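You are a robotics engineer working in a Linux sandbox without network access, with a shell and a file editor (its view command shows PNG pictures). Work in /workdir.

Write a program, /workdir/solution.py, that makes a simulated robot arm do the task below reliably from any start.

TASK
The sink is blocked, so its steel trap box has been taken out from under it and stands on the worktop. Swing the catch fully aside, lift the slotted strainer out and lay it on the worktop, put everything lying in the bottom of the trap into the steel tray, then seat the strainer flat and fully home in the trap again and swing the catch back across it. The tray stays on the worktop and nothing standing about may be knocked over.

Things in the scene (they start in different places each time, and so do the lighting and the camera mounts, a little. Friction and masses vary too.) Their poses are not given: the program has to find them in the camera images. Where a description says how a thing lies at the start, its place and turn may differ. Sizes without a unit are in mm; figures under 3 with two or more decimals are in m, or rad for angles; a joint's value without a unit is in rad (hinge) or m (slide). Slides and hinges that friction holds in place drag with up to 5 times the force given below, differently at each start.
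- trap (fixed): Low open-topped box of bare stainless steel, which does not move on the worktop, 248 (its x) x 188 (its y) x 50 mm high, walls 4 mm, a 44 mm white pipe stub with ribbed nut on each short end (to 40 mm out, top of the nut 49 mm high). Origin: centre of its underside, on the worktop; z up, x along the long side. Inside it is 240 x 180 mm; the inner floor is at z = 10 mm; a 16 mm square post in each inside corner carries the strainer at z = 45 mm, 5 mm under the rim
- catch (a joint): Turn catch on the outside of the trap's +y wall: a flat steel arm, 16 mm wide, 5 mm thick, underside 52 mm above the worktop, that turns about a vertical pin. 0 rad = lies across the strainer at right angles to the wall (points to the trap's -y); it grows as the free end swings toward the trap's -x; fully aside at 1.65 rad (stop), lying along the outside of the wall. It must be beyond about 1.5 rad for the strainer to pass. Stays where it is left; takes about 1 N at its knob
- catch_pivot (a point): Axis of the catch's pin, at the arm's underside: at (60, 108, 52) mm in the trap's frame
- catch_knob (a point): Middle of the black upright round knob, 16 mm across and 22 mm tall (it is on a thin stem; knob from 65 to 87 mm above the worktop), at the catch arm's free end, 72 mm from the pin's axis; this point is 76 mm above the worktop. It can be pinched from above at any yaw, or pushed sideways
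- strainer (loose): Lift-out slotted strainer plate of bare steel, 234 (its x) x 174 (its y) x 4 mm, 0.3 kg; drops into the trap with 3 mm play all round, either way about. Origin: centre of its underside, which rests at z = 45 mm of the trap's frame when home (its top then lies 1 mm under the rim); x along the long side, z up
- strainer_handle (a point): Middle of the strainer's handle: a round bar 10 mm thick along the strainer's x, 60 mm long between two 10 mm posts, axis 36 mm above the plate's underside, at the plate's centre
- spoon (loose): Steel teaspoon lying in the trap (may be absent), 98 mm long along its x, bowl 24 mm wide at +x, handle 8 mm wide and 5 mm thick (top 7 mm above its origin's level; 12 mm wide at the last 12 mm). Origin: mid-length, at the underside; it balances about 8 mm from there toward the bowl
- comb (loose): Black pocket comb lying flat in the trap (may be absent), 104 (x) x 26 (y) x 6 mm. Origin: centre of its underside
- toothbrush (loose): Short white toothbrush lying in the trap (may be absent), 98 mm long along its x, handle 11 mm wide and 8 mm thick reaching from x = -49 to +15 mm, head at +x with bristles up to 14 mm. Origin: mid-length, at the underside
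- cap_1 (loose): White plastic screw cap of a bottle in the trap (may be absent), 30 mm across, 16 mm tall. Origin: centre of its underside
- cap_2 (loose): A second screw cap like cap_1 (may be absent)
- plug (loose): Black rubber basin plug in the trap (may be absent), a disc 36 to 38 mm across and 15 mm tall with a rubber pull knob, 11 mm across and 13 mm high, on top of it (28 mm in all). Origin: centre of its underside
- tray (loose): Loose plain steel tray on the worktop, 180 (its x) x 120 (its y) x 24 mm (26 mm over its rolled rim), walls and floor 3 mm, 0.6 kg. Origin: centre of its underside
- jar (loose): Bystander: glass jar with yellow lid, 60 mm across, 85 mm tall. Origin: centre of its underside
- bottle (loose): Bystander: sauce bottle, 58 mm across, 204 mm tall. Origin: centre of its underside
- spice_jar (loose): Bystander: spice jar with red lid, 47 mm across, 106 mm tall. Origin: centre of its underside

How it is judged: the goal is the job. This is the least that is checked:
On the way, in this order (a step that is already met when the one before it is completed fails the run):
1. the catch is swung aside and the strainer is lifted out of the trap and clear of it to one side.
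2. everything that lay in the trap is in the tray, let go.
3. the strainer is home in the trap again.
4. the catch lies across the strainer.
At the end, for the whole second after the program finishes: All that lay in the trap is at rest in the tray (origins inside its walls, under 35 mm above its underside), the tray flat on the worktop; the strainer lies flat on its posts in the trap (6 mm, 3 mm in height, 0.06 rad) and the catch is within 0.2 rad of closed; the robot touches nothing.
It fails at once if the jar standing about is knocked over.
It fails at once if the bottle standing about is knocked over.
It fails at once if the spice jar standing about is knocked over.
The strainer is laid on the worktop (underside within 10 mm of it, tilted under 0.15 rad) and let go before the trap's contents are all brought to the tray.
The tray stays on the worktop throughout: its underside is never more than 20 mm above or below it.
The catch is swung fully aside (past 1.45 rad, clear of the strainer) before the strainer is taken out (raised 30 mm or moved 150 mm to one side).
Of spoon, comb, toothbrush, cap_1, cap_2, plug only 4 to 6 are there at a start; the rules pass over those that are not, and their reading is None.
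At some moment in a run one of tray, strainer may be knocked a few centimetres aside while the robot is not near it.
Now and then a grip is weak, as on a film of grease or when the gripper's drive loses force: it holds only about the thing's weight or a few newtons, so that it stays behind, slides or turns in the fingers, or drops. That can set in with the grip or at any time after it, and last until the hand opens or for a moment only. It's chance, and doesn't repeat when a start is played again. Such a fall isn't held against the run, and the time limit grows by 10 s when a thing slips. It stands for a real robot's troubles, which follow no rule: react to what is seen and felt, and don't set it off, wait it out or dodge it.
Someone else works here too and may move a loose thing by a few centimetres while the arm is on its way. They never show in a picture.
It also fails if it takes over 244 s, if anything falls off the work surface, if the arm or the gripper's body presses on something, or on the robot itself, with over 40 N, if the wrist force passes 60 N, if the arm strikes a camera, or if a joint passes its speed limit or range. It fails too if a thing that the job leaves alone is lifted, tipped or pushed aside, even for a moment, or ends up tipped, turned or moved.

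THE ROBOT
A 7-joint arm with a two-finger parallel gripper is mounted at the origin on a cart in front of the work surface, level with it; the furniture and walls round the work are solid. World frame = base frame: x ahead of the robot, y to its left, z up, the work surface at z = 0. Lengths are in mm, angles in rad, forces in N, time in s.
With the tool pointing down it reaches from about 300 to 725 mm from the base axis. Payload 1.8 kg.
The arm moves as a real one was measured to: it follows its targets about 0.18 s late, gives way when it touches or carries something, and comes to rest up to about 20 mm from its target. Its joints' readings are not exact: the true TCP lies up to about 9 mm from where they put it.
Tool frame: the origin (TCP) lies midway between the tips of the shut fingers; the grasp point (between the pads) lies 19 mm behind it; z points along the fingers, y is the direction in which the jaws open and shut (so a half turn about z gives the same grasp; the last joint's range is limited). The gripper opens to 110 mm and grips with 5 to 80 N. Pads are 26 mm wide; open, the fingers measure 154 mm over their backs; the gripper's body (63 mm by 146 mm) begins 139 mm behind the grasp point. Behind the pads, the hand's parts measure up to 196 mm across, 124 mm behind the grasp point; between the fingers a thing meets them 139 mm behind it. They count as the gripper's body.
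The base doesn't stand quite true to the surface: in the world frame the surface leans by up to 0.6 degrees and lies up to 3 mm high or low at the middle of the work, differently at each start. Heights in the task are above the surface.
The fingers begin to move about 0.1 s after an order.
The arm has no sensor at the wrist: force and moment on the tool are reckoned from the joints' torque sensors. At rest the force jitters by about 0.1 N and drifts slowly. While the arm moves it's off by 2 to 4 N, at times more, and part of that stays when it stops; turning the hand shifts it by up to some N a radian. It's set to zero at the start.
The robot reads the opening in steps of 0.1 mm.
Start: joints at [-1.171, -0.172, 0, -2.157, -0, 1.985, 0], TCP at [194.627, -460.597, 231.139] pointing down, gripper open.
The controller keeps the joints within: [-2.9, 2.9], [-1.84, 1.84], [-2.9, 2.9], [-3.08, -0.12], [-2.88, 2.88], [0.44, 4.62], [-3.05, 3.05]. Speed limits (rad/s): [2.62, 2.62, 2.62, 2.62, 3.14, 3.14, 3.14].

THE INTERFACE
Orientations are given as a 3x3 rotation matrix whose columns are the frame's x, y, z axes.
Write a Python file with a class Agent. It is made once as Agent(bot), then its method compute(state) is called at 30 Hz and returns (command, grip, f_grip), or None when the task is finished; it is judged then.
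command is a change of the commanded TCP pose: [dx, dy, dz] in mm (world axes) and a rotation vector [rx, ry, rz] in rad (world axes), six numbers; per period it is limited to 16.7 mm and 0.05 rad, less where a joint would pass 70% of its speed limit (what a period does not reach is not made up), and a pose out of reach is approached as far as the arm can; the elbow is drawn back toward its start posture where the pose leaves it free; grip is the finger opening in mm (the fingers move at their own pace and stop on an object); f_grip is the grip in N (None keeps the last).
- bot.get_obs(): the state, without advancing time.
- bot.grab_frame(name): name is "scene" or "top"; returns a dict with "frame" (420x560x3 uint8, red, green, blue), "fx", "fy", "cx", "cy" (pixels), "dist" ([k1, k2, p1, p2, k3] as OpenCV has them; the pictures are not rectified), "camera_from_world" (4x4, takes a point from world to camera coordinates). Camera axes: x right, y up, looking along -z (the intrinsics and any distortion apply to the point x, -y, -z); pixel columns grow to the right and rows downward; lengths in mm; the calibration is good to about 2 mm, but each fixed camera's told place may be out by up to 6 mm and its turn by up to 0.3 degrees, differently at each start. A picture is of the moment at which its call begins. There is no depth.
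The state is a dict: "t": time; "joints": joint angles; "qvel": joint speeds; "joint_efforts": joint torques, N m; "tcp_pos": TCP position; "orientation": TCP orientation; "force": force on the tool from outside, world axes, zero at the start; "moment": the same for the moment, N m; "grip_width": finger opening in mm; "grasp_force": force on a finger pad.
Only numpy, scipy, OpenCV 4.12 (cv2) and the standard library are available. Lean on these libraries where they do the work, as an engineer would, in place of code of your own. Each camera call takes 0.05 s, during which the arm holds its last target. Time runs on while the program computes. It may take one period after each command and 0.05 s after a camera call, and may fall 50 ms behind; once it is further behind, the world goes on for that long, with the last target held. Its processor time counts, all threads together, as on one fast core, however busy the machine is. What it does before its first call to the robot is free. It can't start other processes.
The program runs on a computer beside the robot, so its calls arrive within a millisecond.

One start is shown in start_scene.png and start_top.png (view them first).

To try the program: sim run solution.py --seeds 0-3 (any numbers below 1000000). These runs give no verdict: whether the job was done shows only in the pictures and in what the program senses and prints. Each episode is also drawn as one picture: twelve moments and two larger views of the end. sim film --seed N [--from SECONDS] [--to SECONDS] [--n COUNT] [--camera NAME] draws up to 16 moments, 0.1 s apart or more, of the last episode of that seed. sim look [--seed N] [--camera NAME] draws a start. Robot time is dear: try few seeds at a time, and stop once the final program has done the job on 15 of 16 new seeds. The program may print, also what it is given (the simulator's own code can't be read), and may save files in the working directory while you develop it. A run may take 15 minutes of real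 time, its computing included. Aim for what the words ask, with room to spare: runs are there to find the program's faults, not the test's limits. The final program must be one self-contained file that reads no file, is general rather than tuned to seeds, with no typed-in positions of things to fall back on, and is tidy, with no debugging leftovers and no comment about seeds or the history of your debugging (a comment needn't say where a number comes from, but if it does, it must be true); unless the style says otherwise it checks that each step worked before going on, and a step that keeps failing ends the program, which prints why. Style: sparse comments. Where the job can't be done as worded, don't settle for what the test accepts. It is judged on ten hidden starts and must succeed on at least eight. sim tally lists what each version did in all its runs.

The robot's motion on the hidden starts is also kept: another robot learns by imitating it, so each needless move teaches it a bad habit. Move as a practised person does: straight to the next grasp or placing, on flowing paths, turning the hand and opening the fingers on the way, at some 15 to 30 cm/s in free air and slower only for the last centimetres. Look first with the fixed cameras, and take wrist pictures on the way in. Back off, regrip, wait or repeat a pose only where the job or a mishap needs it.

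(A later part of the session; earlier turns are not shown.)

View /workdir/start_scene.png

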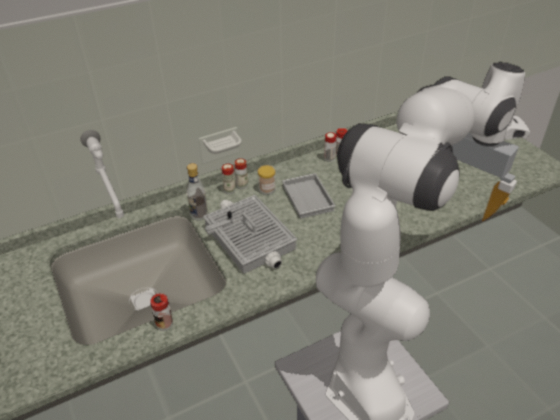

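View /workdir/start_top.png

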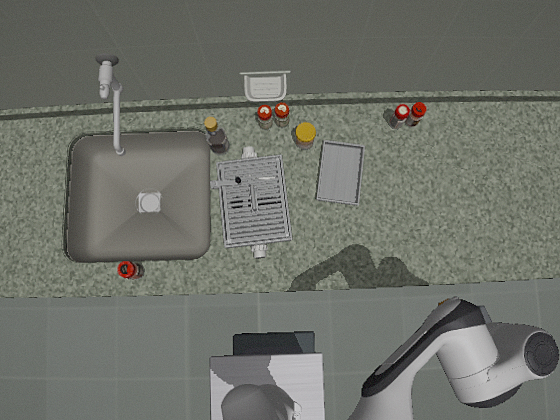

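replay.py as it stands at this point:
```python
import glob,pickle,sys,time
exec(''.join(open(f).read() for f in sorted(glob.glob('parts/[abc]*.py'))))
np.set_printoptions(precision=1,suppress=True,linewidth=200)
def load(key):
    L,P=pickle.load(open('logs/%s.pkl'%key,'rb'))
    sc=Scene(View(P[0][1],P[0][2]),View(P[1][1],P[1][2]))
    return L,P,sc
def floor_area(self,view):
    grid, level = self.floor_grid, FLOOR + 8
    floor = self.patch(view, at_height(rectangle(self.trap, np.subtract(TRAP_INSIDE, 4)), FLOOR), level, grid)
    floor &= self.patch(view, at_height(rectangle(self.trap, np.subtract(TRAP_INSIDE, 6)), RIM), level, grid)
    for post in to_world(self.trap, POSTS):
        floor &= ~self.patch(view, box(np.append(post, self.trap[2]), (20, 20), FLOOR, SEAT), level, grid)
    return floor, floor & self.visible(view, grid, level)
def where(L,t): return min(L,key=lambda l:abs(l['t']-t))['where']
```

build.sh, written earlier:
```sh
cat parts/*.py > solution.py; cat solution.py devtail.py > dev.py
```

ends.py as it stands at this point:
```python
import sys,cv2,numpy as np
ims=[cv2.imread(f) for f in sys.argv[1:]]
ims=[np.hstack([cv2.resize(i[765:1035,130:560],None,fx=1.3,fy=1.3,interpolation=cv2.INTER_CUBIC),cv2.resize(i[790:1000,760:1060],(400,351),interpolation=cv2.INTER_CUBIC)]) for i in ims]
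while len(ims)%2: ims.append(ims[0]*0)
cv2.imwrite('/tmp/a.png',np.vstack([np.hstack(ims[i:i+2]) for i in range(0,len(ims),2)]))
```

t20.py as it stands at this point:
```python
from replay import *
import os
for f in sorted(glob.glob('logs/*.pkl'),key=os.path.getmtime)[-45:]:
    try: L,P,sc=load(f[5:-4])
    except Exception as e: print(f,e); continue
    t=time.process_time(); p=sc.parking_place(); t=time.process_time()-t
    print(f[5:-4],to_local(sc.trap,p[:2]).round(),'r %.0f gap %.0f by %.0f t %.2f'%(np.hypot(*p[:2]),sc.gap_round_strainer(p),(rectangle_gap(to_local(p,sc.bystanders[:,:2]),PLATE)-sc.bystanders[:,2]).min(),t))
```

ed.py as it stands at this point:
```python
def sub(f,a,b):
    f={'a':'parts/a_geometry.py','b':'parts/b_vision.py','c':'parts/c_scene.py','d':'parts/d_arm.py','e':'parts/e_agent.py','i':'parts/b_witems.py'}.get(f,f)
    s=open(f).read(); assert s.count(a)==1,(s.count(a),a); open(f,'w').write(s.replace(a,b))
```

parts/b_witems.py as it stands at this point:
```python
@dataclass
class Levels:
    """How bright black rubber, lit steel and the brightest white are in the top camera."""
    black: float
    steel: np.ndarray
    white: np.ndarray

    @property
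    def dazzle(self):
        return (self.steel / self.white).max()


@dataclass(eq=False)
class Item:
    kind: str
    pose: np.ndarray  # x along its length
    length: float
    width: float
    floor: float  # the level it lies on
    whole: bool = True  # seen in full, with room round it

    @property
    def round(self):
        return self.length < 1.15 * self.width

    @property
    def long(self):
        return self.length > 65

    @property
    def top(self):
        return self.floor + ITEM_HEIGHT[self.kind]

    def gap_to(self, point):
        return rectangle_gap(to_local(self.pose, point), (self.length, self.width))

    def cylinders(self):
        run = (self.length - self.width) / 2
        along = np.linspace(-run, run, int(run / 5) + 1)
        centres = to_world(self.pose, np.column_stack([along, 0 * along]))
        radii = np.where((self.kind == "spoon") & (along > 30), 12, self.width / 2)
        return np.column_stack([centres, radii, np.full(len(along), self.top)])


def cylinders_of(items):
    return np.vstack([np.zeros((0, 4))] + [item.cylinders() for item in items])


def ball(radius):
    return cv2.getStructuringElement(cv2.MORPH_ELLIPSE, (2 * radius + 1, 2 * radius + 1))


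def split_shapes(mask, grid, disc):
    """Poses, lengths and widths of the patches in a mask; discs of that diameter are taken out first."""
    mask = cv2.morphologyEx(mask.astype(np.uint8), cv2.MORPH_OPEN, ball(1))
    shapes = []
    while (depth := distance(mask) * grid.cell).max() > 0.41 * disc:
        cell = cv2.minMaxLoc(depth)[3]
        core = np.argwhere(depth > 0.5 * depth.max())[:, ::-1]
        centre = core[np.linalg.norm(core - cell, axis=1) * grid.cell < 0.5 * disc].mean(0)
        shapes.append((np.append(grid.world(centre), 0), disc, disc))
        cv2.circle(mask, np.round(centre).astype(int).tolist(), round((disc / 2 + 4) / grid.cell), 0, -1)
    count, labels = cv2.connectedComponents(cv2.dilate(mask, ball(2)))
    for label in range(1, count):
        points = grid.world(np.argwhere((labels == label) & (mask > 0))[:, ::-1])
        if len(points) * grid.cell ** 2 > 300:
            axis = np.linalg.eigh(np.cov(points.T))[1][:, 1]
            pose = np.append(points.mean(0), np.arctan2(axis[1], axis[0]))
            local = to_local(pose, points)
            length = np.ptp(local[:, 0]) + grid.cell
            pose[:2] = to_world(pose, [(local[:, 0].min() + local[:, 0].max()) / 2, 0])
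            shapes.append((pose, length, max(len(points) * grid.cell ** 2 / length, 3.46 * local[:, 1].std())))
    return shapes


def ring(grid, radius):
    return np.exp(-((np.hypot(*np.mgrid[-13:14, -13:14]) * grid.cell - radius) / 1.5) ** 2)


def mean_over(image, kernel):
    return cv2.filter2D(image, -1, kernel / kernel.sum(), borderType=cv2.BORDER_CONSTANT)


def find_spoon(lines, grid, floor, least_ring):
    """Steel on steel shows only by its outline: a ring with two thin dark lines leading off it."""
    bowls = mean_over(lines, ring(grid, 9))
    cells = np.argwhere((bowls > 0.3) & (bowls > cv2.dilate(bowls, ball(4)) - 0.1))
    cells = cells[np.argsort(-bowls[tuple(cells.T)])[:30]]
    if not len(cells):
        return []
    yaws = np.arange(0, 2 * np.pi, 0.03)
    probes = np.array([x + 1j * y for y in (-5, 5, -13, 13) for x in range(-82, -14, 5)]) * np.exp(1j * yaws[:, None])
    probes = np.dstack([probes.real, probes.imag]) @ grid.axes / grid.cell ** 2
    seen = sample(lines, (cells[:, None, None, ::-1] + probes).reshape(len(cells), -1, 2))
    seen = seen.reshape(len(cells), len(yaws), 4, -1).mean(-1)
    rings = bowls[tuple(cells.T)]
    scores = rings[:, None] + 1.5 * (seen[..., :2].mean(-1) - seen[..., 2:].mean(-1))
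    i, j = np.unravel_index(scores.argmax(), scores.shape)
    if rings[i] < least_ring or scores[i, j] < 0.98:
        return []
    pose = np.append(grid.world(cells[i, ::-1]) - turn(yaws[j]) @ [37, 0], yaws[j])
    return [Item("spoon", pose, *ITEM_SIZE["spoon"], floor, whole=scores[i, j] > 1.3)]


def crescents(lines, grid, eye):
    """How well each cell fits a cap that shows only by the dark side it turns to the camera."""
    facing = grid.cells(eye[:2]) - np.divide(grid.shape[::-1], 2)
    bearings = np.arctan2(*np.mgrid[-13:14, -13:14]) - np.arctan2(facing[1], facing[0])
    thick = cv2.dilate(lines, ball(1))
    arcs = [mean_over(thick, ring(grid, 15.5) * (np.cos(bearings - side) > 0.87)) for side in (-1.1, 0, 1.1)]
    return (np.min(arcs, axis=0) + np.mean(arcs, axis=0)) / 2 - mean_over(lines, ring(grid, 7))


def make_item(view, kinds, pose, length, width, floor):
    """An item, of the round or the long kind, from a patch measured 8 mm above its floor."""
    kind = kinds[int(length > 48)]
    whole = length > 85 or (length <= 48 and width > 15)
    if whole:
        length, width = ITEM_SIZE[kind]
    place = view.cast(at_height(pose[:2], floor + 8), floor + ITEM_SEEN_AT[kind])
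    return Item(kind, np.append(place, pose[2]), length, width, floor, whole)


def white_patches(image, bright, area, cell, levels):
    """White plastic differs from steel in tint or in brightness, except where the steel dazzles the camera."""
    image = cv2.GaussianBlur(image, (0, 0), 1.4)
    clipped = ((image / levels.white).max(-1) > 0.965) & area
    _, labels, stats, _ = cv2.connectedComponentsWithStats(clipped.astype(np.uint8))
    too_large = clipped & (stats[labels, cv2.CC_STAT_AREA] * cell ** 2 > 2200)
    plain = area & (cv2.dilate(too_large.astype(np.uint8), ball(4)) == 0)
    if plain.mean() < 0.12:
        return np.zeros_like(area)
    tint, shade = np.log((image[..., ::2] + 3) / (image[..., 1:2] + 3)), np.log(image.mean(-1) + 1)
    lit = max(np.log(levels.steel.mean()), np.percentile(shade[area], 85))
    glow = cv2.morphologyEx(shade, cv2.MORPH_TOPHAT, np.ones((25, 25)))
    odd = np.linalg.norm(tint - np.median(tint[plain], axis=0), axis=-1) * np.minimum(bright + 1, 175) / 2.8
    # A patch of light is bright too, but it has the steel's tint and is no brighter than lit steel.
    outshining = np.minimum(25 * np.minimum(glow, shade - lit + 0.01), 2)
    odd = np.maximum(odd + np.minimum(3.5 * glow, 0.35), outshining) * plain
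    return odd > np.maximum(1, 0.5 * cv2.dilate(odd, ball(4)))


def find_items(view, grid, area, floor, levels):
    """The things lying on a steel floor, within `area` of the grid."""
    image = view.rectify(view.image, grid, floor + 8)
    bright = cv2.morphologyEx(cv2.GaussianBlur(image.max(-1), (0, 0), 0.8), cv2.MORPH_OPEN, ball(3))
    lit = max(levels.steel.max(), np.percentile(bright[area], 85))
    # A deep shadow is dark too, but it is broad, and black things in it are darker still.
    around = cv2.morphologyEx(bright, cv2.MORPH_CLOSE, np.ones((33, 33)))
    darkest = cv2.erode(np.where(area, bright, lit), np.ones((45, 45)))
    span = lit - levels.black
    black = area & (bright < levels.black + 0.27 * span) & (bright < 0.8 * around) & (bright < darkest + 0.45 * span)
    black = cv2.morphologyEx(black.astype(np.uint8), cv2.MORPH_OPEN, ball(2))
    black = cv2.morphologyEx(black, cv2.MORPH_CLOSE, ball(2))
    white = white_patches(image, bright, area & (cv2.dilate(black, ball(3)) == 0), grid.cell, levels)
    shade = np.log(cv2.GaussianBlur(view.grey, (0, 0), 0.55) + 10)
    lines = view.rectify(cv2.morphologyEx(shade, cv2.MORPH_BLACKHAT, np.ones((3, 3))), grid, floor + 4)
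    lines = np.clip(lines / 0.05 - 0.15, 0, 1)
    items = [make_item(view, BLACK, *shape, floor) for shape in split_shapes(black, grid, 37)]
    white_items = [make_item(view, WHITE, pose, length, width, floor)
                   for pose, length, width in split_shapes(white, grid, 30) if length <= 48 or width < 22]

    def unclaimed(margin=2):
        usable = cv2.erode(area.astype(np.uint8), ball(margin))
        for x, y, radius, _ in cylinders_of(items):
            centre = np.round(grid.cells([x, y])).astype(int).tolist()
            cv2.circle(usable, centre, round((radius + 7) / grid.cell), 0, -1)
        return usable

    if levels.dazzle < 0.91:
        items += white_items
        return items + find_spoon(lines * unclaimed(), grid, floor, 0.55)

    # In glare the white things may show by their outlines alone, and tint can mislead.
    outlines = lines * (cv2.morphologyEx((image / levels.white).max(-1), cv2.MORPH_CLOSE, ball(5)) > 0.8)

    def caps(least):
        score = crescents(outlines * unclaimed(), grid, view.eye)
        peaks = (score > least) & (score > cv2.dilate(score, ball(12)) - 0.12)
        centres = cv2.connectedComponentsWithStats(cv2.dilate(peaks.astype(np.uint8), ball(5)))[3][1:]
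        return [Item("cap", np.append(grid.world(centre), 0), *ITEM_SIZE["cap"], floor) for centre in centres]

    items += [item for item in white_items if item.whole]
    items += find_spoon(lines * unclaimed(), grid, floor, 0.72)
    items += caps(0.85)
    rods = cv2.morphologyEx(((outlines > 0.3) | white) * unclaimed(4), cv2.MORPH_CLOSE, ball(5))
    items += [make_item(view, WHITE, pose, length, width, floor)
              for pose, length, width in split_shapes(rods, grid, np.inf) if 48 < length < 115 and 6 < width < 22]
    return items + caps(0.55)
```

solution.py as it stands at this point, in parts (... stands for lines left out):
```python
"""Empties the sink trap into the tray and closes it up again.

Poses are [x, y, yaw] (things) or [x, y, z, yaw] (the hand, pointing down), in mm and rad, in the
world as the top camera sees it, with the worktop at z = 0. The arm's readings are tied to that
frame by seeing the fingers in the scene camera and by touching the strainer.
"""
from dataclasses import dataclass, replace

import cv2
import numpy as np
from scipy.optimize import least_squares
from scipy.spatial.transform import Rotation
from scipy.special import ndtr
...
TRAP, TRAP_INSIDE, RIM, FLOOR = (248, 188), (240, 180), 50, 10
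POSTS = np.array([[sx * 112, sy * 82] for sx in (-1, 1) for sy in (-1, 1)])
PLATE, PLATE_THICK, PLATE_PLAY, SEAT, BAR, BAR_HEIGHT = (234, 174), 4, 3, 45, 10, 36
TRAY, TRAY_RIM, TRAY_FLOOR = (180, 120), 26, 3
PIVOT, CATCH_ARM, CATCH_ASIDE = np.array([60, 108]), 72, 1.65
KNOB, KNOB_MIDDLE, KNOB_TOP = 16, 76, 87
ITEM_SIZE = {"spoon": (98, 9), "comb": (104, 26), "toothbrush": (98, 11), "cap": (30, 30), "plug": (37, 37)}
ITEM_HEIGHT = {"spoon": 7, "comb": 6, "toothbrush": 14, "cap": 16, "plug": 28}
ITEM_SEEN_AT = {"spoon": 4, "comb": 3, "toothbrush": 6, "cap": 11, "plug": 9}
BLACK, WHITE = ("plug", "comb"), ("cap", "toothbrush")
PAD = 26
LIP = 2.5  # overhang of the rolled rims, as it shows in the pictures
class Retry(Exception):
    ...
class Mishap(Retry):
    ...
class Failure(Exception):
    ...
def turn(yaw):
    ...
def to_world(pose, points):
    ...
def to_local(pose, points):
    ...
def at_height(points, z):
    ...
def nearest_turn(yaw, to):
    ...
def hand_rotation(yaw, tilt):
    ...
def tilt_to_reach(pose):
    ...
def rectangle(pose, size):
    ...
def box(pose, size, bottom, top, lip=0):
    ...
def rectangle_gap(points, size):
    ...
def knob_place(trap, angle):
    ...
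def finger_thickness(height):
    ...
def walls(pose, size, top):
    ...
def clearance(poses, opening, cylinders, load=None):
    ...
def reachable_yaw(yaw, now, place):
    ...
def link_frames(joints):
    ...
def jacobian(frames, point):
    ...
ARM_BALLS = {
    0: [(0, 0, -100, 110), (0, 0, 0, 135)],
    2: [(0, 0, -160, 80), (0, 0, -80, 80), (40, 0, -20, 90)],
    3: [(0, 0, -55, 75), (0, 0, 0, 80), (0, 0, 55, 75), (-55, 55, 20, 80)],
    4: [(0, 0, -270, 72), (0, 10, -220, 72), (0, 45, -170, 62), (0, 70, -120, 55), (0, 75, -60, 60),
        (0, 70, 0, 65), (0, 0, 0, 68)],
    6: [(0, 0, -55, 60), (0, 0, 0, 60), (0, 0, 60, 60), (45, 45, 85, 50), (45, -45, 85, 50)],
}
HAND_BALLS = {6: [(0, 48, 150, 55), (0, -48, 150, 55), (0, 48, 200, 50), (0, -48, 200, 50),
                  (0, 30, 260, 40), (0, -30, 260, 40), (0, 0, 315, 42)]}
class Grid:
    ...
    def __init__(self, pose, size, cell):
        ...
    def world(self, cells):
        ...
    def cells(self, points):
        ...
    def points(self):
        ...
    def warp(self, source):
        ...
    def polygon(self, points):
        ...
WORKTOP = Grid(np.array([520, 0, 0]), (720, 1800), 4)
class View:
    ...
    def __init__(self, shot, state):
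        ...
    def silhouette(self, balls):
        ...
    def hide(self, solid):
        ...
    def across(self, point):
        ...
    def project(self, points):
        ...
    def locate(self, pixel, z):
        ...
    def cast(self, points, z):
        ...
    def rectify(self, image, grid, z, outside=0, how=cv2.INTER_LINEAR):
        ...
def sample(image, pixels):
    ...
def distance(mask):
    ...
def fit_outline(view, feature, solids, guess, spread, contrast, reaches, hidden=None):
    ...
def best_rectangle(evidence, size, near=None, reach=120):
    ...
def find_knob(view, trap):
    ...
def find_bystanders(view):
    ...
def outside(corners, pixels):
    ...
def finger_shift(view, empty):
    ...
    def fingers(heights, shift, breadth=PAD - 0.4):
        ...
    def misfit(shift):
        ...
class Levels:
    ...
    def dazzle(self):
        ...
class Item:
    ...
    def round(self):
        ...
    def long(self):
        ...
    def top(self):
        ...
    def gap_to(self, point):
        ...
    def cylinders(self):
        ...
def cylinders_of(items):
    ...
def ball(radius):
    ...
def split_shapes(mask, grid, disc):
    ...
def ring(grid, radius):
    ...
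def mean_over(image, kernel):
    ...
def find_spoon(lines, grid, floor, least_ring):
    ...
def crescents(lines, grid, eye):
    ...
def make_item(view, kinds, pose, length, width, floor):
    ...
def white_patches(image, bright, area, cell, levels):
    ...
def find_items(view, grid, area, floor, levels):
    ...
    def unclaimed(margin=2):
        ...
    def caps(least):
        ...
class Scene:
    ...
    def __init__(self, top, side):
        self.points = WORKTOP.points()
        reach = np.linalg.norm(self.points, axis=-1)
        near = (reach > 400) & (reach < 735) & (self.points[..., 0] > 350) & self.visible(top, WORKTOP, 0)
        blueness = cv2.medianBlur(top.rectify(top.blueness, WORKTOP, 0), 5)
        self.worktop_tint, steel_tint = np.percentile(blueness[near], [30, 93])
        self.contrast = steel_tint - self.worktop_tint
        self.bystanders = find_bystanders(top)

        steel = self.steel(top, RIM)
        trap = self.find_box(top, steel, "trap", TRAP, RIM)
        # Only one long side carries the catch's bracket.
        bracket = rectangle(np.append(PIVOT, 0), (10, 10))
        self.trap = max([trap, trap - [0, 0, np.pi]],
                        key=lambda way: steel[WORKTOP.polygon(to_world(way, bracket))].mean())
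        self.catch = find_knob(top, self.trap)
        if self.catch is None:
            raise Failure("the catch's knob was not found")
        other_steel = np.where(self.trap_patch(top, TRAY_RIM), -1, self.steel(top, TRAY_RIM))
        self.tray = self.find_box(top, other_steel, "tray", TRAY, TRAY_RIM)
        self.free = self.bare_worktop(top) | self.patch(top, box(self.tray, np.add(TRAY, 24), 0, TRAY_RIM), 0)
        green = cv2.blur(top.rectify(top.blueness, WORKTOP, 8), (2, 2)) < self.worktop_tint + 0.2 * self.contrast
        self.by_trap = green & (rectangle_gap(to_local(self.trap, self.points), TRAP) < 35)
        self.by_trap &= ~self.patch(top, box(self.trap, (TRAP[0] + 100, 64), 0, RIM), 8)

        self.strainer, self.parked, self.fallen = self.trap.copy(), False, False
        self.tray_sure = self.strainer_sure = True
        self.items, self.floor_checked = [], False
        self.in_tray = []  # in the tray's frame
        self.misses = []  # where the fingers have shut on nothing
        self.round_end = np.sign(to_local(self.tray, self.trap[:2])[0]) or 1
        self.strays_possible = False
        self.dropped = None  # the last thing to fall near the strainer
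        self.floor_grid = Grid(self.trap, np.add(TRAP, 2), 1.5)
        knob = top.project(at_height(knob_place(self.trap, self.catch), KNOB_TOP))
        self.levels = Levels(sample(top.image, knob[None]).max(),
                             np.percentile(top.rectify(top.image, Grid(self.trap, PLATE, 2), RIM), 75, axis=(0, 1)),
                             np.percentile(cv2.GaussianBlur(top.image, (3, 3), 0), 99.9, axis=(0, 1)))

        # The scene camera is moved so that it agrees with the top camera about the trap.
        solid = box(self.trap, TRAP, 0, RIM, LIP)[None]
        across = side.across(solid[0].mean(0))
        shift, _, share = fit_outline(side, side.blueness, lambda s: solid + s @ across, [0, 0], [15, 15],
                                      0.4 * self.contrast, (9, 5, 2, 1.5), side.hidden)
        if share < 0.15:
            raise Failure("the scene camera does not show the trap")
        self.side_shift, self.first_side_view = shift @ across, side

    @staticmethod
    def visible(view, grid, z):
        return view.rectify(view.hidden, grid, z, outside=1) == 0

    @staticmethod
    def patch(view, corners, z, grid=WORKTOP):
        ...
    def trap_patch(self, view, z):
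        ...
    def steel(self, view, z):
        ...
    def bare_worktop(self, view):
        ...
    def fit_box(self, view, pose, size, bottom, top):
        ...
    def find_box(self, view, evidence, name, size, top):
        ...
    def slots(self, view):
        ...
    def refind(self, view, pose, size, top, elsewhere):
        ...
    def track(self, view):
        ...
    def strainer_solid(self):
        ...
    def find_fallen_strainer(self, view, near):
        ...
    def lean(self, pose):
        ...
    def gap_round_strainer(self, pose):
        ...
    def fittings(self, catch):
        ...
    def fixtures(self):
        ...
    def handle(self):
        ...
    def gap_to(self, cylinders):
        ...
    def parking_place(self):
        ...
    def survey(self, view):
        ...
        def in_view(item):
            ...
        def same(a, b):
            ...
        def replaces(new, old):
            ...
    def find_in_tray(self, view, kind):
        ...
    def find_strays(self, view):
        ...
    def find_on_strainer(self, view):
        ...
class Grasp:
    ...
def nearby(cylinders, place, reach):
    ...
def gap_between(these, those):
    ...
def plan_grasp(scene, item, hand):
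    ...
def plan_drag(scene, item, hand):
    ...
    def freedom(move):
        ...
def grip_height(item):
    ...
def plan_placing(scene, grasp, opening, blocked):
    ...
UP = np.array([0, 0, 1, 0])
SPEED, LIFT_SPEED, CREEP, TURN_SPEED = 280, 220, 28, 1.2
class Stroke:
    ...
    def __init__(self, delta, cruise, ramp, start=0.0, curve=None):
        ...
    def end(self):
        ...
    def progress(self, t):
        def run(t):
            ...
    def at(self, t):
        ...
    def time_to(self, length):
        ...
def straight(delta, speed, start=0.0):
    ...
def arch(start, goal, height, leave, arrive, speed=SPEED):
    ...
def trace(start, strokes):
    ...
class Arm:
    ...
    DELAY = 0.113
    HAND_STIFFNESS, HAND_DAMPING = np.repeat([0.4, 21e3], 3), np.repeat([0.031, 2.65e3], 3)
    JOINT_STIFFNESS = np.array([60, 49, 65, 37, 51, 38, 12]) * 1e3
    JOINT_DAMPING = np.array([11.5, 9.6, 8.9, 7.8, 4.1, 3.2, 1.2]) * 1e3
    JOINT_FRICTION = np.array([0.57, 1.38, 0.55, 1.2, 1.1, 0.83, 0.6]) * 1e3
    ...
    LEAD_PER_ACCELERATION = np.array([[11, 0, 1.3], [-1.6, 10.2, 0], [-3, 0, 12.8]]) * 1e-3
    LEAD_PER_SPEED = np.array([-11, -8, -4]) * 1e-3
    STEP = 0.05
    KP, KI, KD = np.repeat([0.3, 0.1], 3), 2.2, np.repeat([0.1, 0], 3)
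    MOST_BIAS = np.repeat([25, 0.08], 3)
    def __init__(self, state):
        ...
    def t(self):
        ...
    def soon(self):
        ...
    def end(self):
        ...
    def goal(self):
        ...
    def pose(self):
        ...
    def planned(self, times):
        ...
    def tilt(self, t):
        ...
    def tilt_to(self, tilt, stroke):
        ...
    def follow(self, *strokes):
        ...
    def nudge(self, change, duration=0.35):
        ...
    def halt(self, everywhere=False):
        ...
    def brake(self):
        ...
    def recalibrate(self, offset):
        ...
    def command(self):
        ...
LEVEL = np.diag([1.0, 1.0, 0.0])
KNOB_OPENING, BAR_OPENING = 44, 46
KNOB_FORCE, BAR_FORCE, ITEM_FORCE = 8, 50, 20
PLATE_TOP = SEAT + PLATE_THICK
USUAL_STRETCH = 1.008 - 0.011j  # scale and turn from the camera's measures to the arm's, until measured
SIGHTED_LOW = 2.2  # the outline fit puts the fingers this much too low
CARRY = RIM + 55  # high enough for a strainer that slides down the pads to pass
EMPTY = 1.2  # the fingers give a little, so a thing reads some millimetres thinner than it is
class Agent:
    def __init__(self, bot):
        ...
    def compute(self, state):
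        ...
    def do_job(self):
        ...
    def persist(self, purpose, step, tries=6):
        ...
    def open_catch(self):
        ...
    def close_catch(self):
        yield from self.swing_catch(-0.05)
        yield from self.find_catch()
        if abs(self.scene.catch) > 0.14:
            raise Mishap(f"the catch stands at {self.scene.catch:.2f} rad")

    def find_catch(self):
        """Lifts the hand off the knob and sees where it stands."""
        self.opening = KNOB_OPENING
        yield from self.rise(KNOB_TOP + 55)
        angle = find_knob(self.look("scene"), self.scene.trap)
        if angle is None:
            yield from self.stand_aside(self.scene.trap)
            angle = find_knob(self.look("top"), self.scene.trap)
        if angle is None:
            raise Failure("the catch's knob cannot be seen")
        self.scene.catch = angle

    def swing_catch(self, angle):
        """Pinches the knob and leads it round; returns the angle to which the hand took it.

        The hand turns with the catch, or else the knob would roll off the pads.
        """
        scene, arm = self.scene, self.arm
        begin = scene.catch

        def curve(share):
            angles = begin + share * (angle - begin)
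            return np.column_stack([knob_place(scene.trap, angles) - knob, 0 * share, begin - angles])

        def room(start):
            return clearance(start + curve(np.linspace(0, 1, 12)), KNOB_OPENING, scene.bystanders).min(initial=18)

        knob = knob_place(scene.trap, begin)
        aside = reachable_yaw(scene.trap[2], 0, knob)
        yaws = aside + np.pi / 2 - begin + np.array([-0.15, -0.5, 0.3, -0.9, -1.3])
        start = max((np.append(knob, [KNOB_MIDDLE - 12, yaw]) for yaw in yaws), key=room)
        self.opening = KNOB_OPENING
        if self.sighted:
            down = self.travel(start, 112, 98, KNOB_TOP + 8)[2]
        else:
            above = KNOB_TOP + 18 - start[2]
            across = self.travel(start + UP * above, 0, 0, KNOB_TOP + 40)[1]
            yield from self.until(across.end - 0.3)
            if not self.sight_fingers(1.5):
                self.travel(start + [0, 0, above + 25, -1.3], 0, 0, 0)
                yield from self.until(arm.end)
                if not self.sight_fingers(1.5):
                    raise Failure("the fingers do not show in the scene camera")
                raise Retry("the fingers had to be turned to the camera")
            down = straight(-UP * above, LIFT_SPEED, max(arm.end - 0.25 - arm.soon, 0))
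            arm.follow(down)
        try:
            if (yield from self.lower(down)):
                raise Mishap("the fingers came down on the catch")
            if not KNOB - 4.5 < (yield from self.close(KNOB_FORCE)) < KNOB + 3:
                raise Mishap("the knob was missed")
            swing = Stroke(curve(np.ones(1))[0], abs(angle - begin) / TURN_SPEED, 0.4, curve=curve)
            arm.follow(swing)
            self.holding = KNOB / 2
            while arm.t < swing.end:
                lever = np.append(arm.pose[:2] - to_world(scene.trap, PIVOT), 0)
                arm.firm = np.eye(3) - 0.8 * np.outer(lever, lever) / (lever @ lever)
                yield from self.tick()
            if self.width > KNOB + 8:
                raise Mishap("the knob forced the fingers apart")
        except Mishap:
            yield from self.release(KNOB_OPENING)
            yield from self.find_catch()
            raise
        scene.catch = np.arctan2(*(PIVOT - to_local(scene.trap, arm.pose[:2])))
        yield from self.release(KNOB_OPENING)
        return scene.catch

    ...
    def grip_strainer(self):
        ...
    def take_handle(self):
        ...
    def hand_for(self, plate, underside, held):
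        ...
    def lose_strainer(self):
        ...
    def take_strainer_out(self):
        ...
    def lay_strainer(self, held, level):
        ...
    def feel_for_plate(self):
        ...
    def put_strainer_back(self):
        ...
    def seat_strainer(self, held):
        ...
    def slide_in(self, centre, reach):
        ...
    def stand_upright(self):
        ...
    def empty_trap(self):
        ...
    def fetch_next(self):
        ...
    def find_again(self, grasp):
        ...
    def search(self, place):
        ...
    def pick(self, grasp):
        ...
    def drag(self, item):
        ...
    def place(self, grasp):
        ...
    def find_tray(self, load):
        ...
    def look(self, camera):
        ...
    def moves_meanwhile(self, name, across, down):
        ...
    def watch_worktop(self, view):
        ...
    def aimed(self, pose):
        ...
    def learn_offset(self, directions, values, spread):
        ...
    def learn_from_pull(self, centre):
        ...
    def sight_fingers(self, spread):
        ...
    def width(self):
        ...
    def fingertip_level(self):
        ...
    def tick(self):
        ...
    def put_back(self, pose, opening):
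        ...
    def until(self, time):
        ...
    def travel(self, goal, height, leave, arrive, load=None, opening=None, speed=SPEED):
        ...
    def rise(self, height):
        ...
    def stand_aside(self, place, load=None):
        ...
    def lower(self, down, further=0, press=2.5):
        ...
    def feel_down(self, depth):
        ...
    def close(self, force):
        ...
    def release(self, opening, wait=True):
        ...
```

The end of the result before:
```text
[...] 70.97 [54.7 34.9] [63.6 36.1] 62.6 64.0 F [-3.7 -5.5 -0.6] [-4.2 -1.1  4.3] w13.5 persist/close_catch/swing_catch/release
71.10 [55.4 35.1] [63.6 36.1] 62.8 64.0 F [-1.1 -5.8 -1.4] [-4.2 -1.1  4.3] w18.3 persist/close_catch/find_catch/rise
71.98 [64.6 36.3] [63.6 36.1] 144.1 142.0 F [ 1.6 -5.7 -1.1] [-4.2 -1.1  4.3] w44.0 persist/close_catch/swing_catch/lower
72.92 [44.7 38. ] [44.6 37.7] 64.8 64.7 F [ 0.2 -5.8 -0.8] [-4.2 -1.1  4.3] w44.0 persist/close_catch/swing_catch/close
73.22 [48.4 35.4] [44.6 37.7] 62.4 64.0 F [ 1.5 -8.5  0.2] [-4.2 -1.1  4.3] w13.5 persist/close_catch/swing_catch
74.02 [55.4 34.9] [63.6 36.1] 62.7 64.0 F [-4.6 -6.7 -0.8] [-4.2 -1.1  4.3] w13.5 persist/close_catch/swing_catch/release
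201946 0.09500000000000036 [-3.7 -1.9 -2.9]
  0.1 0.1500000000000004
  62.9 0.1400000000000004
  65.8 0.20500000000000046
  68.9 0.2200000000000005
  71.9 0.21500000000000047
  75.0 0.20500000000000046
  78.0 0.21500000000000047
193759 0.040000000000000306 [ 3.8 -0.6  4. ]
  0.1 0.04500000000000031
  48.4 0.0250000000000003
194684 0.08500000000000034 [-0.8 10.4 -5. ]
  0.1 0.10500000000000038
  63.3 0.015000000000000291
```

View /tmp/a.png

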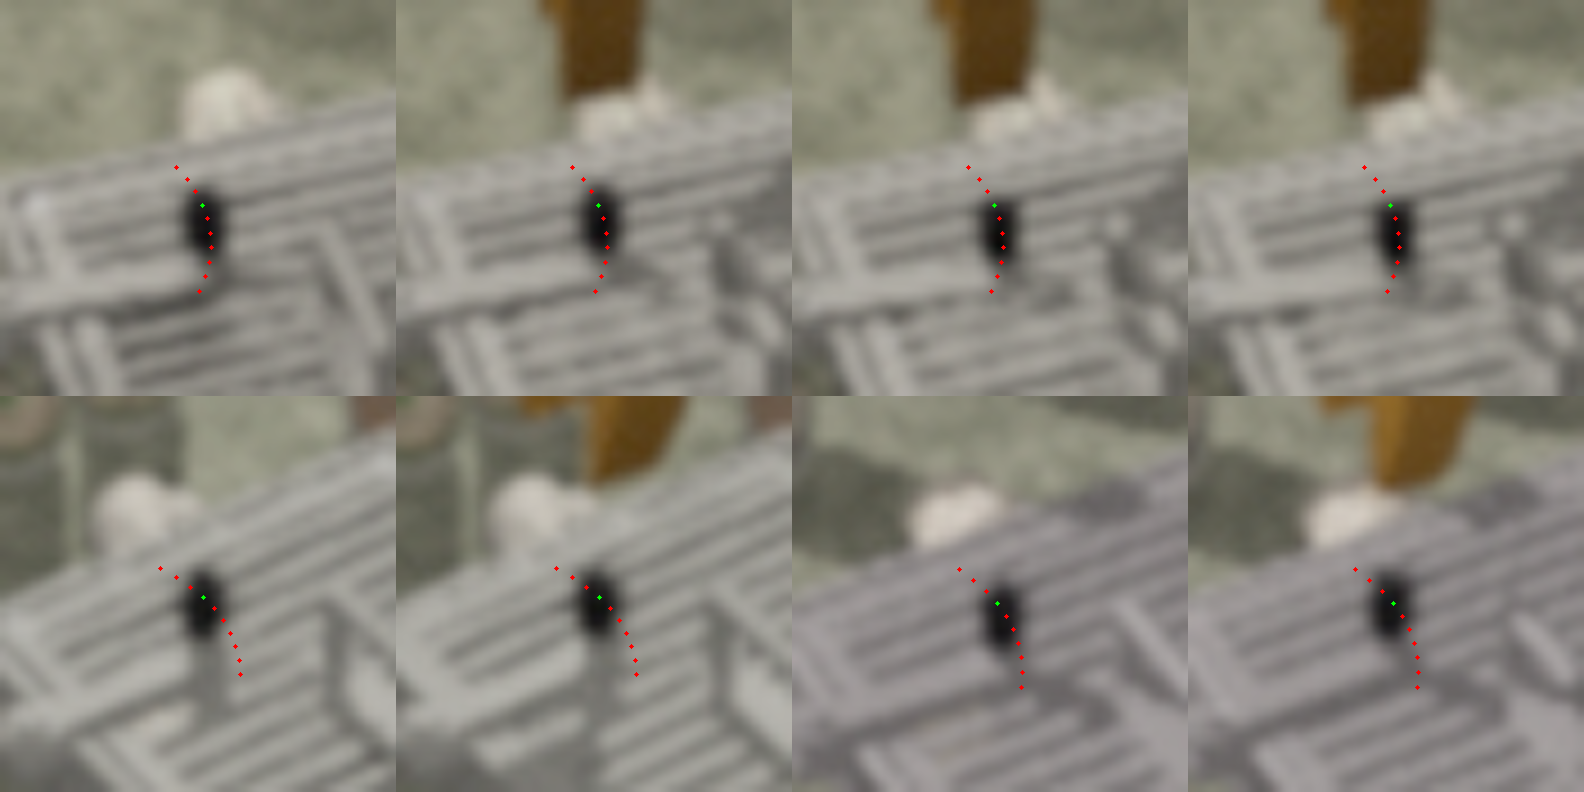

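```bash
cd /workdir && cat > t24.py <<'E'
from replay import *
L,P,sc=load(sys.argv[1]); ims=[]
for n,d,o in P[2:]:
    w=where(L,o['t'])
    if n!='top' or not float(sys.argv[2])<o['t']<float(sys.argv[3]): continue
    v=View(d,o); floor,area=floor_area(sc,v)
    if area.sum()<0.15*floor.sum(): continue
    it=find_items(v,sc.floor_grid,area,FLOOR,sc.levels)
    im=v.rectify(v.image,sc.floor_grid,FLOOR+8)[...,::-1].astype(np.uint8).copy()
    for x,y,r,_ in cylinders_of(it): cv2.circle(im,np.round(sc.floor_grid.cells([x,y])).astype(int).tolist(),1,(0,0,255),-1)
    print(round(o['t'],1),w[-45:],[(i.kind,round(i.length),round(i.width),bool(i.whole),to_local(sc.trap,i.pose[:2]).round()) for i in it],round(sc.levels.dazzle,2)); ims.append(im)
while len(ims)%6: ims.append(ims[0]*0)
cv2.imwrite('/tmp/a.png',cv2.resize(np.vstack([np.hstack(ims[i:i+6]) for i in range(0,len(ims),6)]),None,fx=1.8,fy=1.8))
E
python3 t24.py 201946 10 52 | sed 's/array//g'; python3 - <<'E'
from replay import *
import os
r=[]
for f in glob.glob('logs/*.pkl'):
    try: L,P,sc=load(f[5:-4])
    except Exception: continue
    v=View(P[1][1],P[1][2]); v.eye=v.eye-sc.side_shift; a=find_knob(v,sc.trap)
    n,d,o=P[-1]; e=None
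    if n=='scene' and o['t']>20:
        v=View(d,o); v.eye=v.eye-sc.side_shift; e=find_knob(v,sc.trap)
    r.append((round(float(sc.catch),2),None if a is None else round(float(a-sc.catch),2),None if e is None or a is None else round(float(e-a+sc.catch),2)))
print(r)
E
```

View /tmp/a.png

```text
10.9 ist/take_strainer_out/lay_strainer/until/tick [('plug', 37, 37, True, ([67., 50.])), ('comb', 104, 26, True, ([  3., -29.])), ('toothbrush', 64, 11, False, ([-64., -49.])), ('cap', 30, 30, True, ([-69.,  51.])), ('spoon', 98, 9, True, ([ 69., -37.]))] 0.87
12.7 ersist/take_strainer_out/lay_strainer/release [('plug', 37, 37, True, ([66., 50.])), ('comb', 104, 26, True, ([  3., -28.])), ('cap', 30, 30, True, ([-68.,  51.])), ('toothbrush', 98, 11, True, ([-66., -32.])), ('spoon', 98, 9, True, ([ 69., -37.]))] 0.87
16.2 empty_trap/persist/fetch_next/pick/lower/tick [('comb', 104, 26, True, ([  3., -37.])), ('toothbrush', 60, 11, False, ([-64., -52.])), ('spoon', 98, 9, True, ([ 72., -58.]))] 0.87
17.2 t/fetch_next/place/moves_meanwhile/until/tick [('comb', 104, 26, True, ([  3., -38.])), ('toothbrush', 79, 13, False, ([-65., -42.])), ('spoon', 98, 9, False, ([ 72., -62.]))] 0.87
18.2 t/fetch_next/place/moves_meanwhile/until/tick [('plug', 37, 37, True, ([5., 7.])), ('cap', 30, 30, True, ([-67.,  52.])), ('spoon', 98, 9, False, ([ 70., -35.]))] 0.87
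19.1 empty_trap/persist/fetch_next/place/release [('comb', 104, 26, True, ([  3., -28.])), ('cap', 30, 30, True, ([-69.,  51.])), ('toothbrush', 64, 11, False, ([-64., -49.])), ('spoon', 98, 9, True, ([ 69., -37.]))] 0.87
21.7 empty_trap/persist/fetch_next/pick/lower/tick [('comb', 104, 26, True, ([  3., -28.])), ('toothbrush', 98, 11, True, ([-65., -37.])), ('spoon', 98, 9, True, ([ 69., -37.]))] 0.87
22.7 t/fetch_next/place/moves_meanwhile/until/tick [('comb', 104, 26, True, ([  3., -29.])), ('toothbrush', 83, 12, False, ([-65., -40.])), ('spoon', 98, 9, True, ([ 69., -37.]))] 0.87
23.6 t/fetch_next/place/moves_meanwhile/until/tick [('plug', 37, 37, True, ([ 5., 14.])), ('spoon', 98, 9, False, ([63., 37.]))] 0.87
24.6 empty_trap/persist/fetch_next/place/release [('comb', 104, 26, True, ([  3., -28.])), ('toothbrush', 64, 11, False, ([-64., -49.])), ('spoon', 98, 9, True, ([ 69., -37.]))] 0.87
31.2 t/fetch_next/place/moves_meanwhile/until/tick [('toothbrush', 76, 10, False, ([-65., -43.])), ('spoon', 98, 9, True, ([ 69., -37.]))] 0.87
32.2 empty_trap/persist/fetch_next/place/release [('toothbrush', 69, 12, False, ([-65., -46.])), ('spoon', 98, 9, True, ([ 69., -37.]))] 0.87
36.7 t/fetch_next/place/moves_meanwhile/until/tick [('toothbrush', 64, 11, False, ([-64., -48.]))] 0.87
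37.6 empty_trap/persist/fetch_next/place/release [('toothbrush', 98, 11, True, ([-66., -32.]))] 0.87
42.3 t/fetch_next/place/moves_meanwhile/until/tick [] 0.87
43.2 empty_trap/persist/fetch_next/place/release [('cap', 30, 30, True, ([-79.,  61.]))] 0.87
47.3 empty_trap/persist/fetch_next/pick/lower/tick [] 0.87
50.0 next/find_again/search/stand_aside/until/tick [] 0.87
50.7 sist/fetch_next/search/stand_aside/until/tick [] 0.87
51.2 st/put_strainer_back/grip_strainer/until/tick [] 0.87
[(0.1, 0.04, None), (0.09, -0.01, 0.0), (0.1, 0.07, None), (0.09, -0.04, 0.0), (0.1, 0.11, -0.01), (0.02, 0.07, -0.0), (0.13, 0.02, 0.04), (0.04, 0.07, 0.05), (0.04, 0.06, 0.03), (0.06, -0.05, None), (0.05, 0.05, 0.05), (0.01, 0.0, -0.01), (0.16, 0.03, 0.01), (0.14, 0.12, 0.01), (0.17, 0.03, 0.01), (0.09, 0.02, -0.0), (0.15, 0.03, 0.02), (0.15, -0.03, None), (0.1, 0.02, None), (0.12, 0.02, None), (0.11, 0.03, 0.02), (0.04, 0.01, 0.02), (0.06, 0.02, 0.05), (0.15, 0.02, 0.03), (0.17, 0.06, 0.01), (0.1, -0.04, 0.04), (0.1, 0.06, 0.16), (0.03, 0.16, None), (0.05, -0.04, 0.01), (0.13, -0.06, 0.05), (0.11, 0.09, 0.02), (0.02, -0.05, 0.04), (0.02, 0.1, None), (0.13, -0.04, 0.06), (0.11, 0.01, 0.06), (0.16, -0.02, 0.02)]
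```

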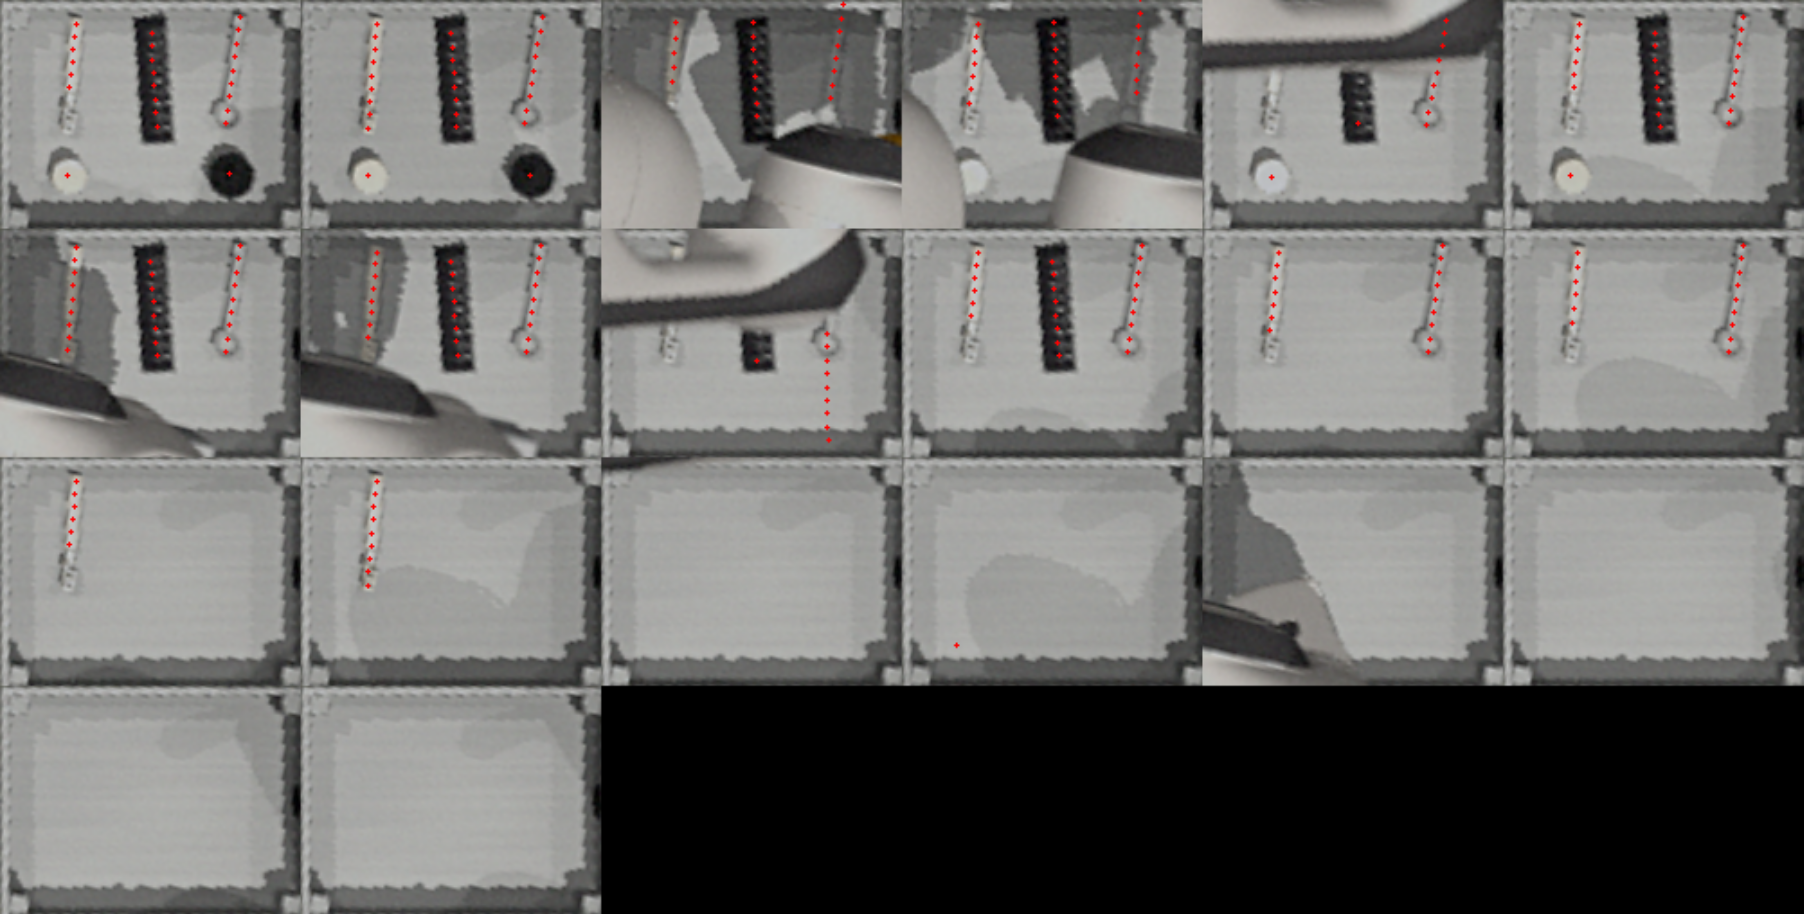

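```bash
cd /workdir && cat > /tmp/e.py <<'E'
import sys; sys.path.insert(0,'/workdir')
from ed import sub
sub('c','''        self.side_shift, self.first_side_view = shift @ across, side
''','''        self.side_shift, self.first_side_view = shift @ across, side
        # It sees the knob's path at a slant, so its reading of the catch is checked against the top camera's too.
        aligned = copy(side)
        aligned.eye = side.eye - self.side_shift
        angle = find_knob(aligned, self.trap)
        self.side_catch_error = angle - self.catch if angle is not None and abs(angle - self.catch) < 0.2 else 0
''')
sub('a','from dataclasses','from copy import copy\nfrom dataclasses')
sub('e','''        if angle is None:
            yield from self.stand_aside(self.scene.trap)
''','''        if angle is not None:
            angle -= self.scene.side_catch_error * (angle < 0.6)
        else:
            yield from self.stand_aside(self.scene.trap)
''')
sub('e','''            while arm.t < swing.end:
''','''            while arm.t < swing.end or (abs(reached() - angle) > 0.07 and arm.t < swing.end + 1):
''')
sub('e','''        knob = knob_place(scene.trap, begin)
''','''        def reached():
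            return np.arctan2(*(PIVOT - to_local(scene.trap, arm.pose[:2])))

        knob = knob_place(scene.trap, begin)
''')
sub('e','        scene.catch = np.arctan2(*(PIVOT - to_local(scene.trap, arm.pose[:2])))\n','        scene.catch = reached()\n')
sub('e','self.swing_catch(-0.05)','self.swing_catch(-0.06)')
E
python3 /tmp/e.py; sh build.sh; cat > t25.py <<'E'
import replay
from replay import *
import os
src=open('parts/b_witems.py').read()
f=src[src.index('def white_patches'):src.index('def find_items')].replace("    return odd > np","    global ODD; ODD=odd,outshining,shade-lit\n    return odd > np")
exec(f,replay.__dict__)
for p in sorted(glob.glob('logs/*.pkl'),key=os.path.getmtime):
    try: L,P,sc=load(p[5:-4])
    except Exception: continue
    out={}
    for n,d,o in P[2:]:
        w=where(L,o['t'])
        if n!='top' or not ('release' in w or 'search' in w): continue
        v=View(d,o); floor,area=floor_area(sc,v)
        if area.sum()<0.15*floor.sum(): continue
        replay.ODD=None
        for i in replay.find_items(v,sc.floor_grid,area,FLOOR,sc.levels):
            if i.kind=='cap' and i.whole and replay.ODD is not None:
                c=sc.floor_grid.cells(i.pose[:2]).round().astype(int); m=replay.ODD[0][c[1]-4:c[1]+5,c[0]-4:c[0]+5]
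                out.setdefault(tuple((to_local(sc.trap,i.pose[:2])/30).round().astype(int).tolist()),[]).append(round(float(np.median(m)),1))
    if out: print(p[5:-4],round(float(sc.levels.dazzle),2),list(out.values()))
E
python3 t25.py
```

```text
191857 0.85 [[2.8, 2.8, 2.8, 2.9], [2.7, 2.8]]
195166 0.84 [[4.0], [4.2, 5.3]]
190734 0.83 [[4.2, 4.2, 4.2, 4.3, 4.3]]
192640 0.97 [[3.8, 3.7], [0.0, 0.0, 0.0]]
191548 0.88 [[3.4, 3.4, 3.4, 3.4], [3.3, 3.4]]
197806 0.99 [[0.0]]
189518 0.99 [[0.0, 0.0], [0.0]]
190789 0.82 [[5.3, 5.3]]
195273 0.9 [[2.7], [2.6, 3.3, 2.6, 2.7, 2.6]]
192665 0.99 [[0.0]]
195658 0.89 [[3.0, 3.1, 3.0, 3.0], [3.1, 3.0, 3.1, 3.1, 3.1]]
194932 0.95 [[4.6, 4.5, 4.6, 4.7, 4.6, 4.7, 4.6], [4.5]]
188634 0.98 [[2.8, 2.8, 2.8], [2.8, 2.8, 2.8, 2.9, 2.9, 2.9, 2.8]]
192418 0.85 [[2.8], [2.8, 2.8, 2.4]]
192749 0.85 [[2.3, 2.3, 2.3]]
191631 0.94 [[1.8]]
195037 0.95 [[1.6, 1.6], [1.6, 1.6, 1.6, 1.6]]
199849 0.92 [[2.9, 3.0], [3.0, 1.6, 2.9, 1.7, 1.6, 1.6, 3.0]]
195696 0.92 [[2.0, 2.0, 2.0]]
196630 0.9 [[2.0, 2.0, 2.0], [2.0]]
193741 0.89 [[2.5, 2.5, 2.5], [2.5, 2.5]]
191627 0.96 [[1.4, 1.3, 1.4, 1.4], [1.4, 1.4], [0.4]]
192989 0.88 [[2.8, 2.8], [2.7, 2.6, 2.8]]
193873 0.85 [[3.1, 3.0, 3.0, 3.0, 3.1, 3.0], [3.0, 3.1]]
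194684 0.78 [[4.9, 4.9, 5.0, 4.9], [5.0, 4.9]]
193759 0.84 [[2.0, 2.0, 2.0]]
201946 0.87 [[3.0, 3.0], [1.2]]
```

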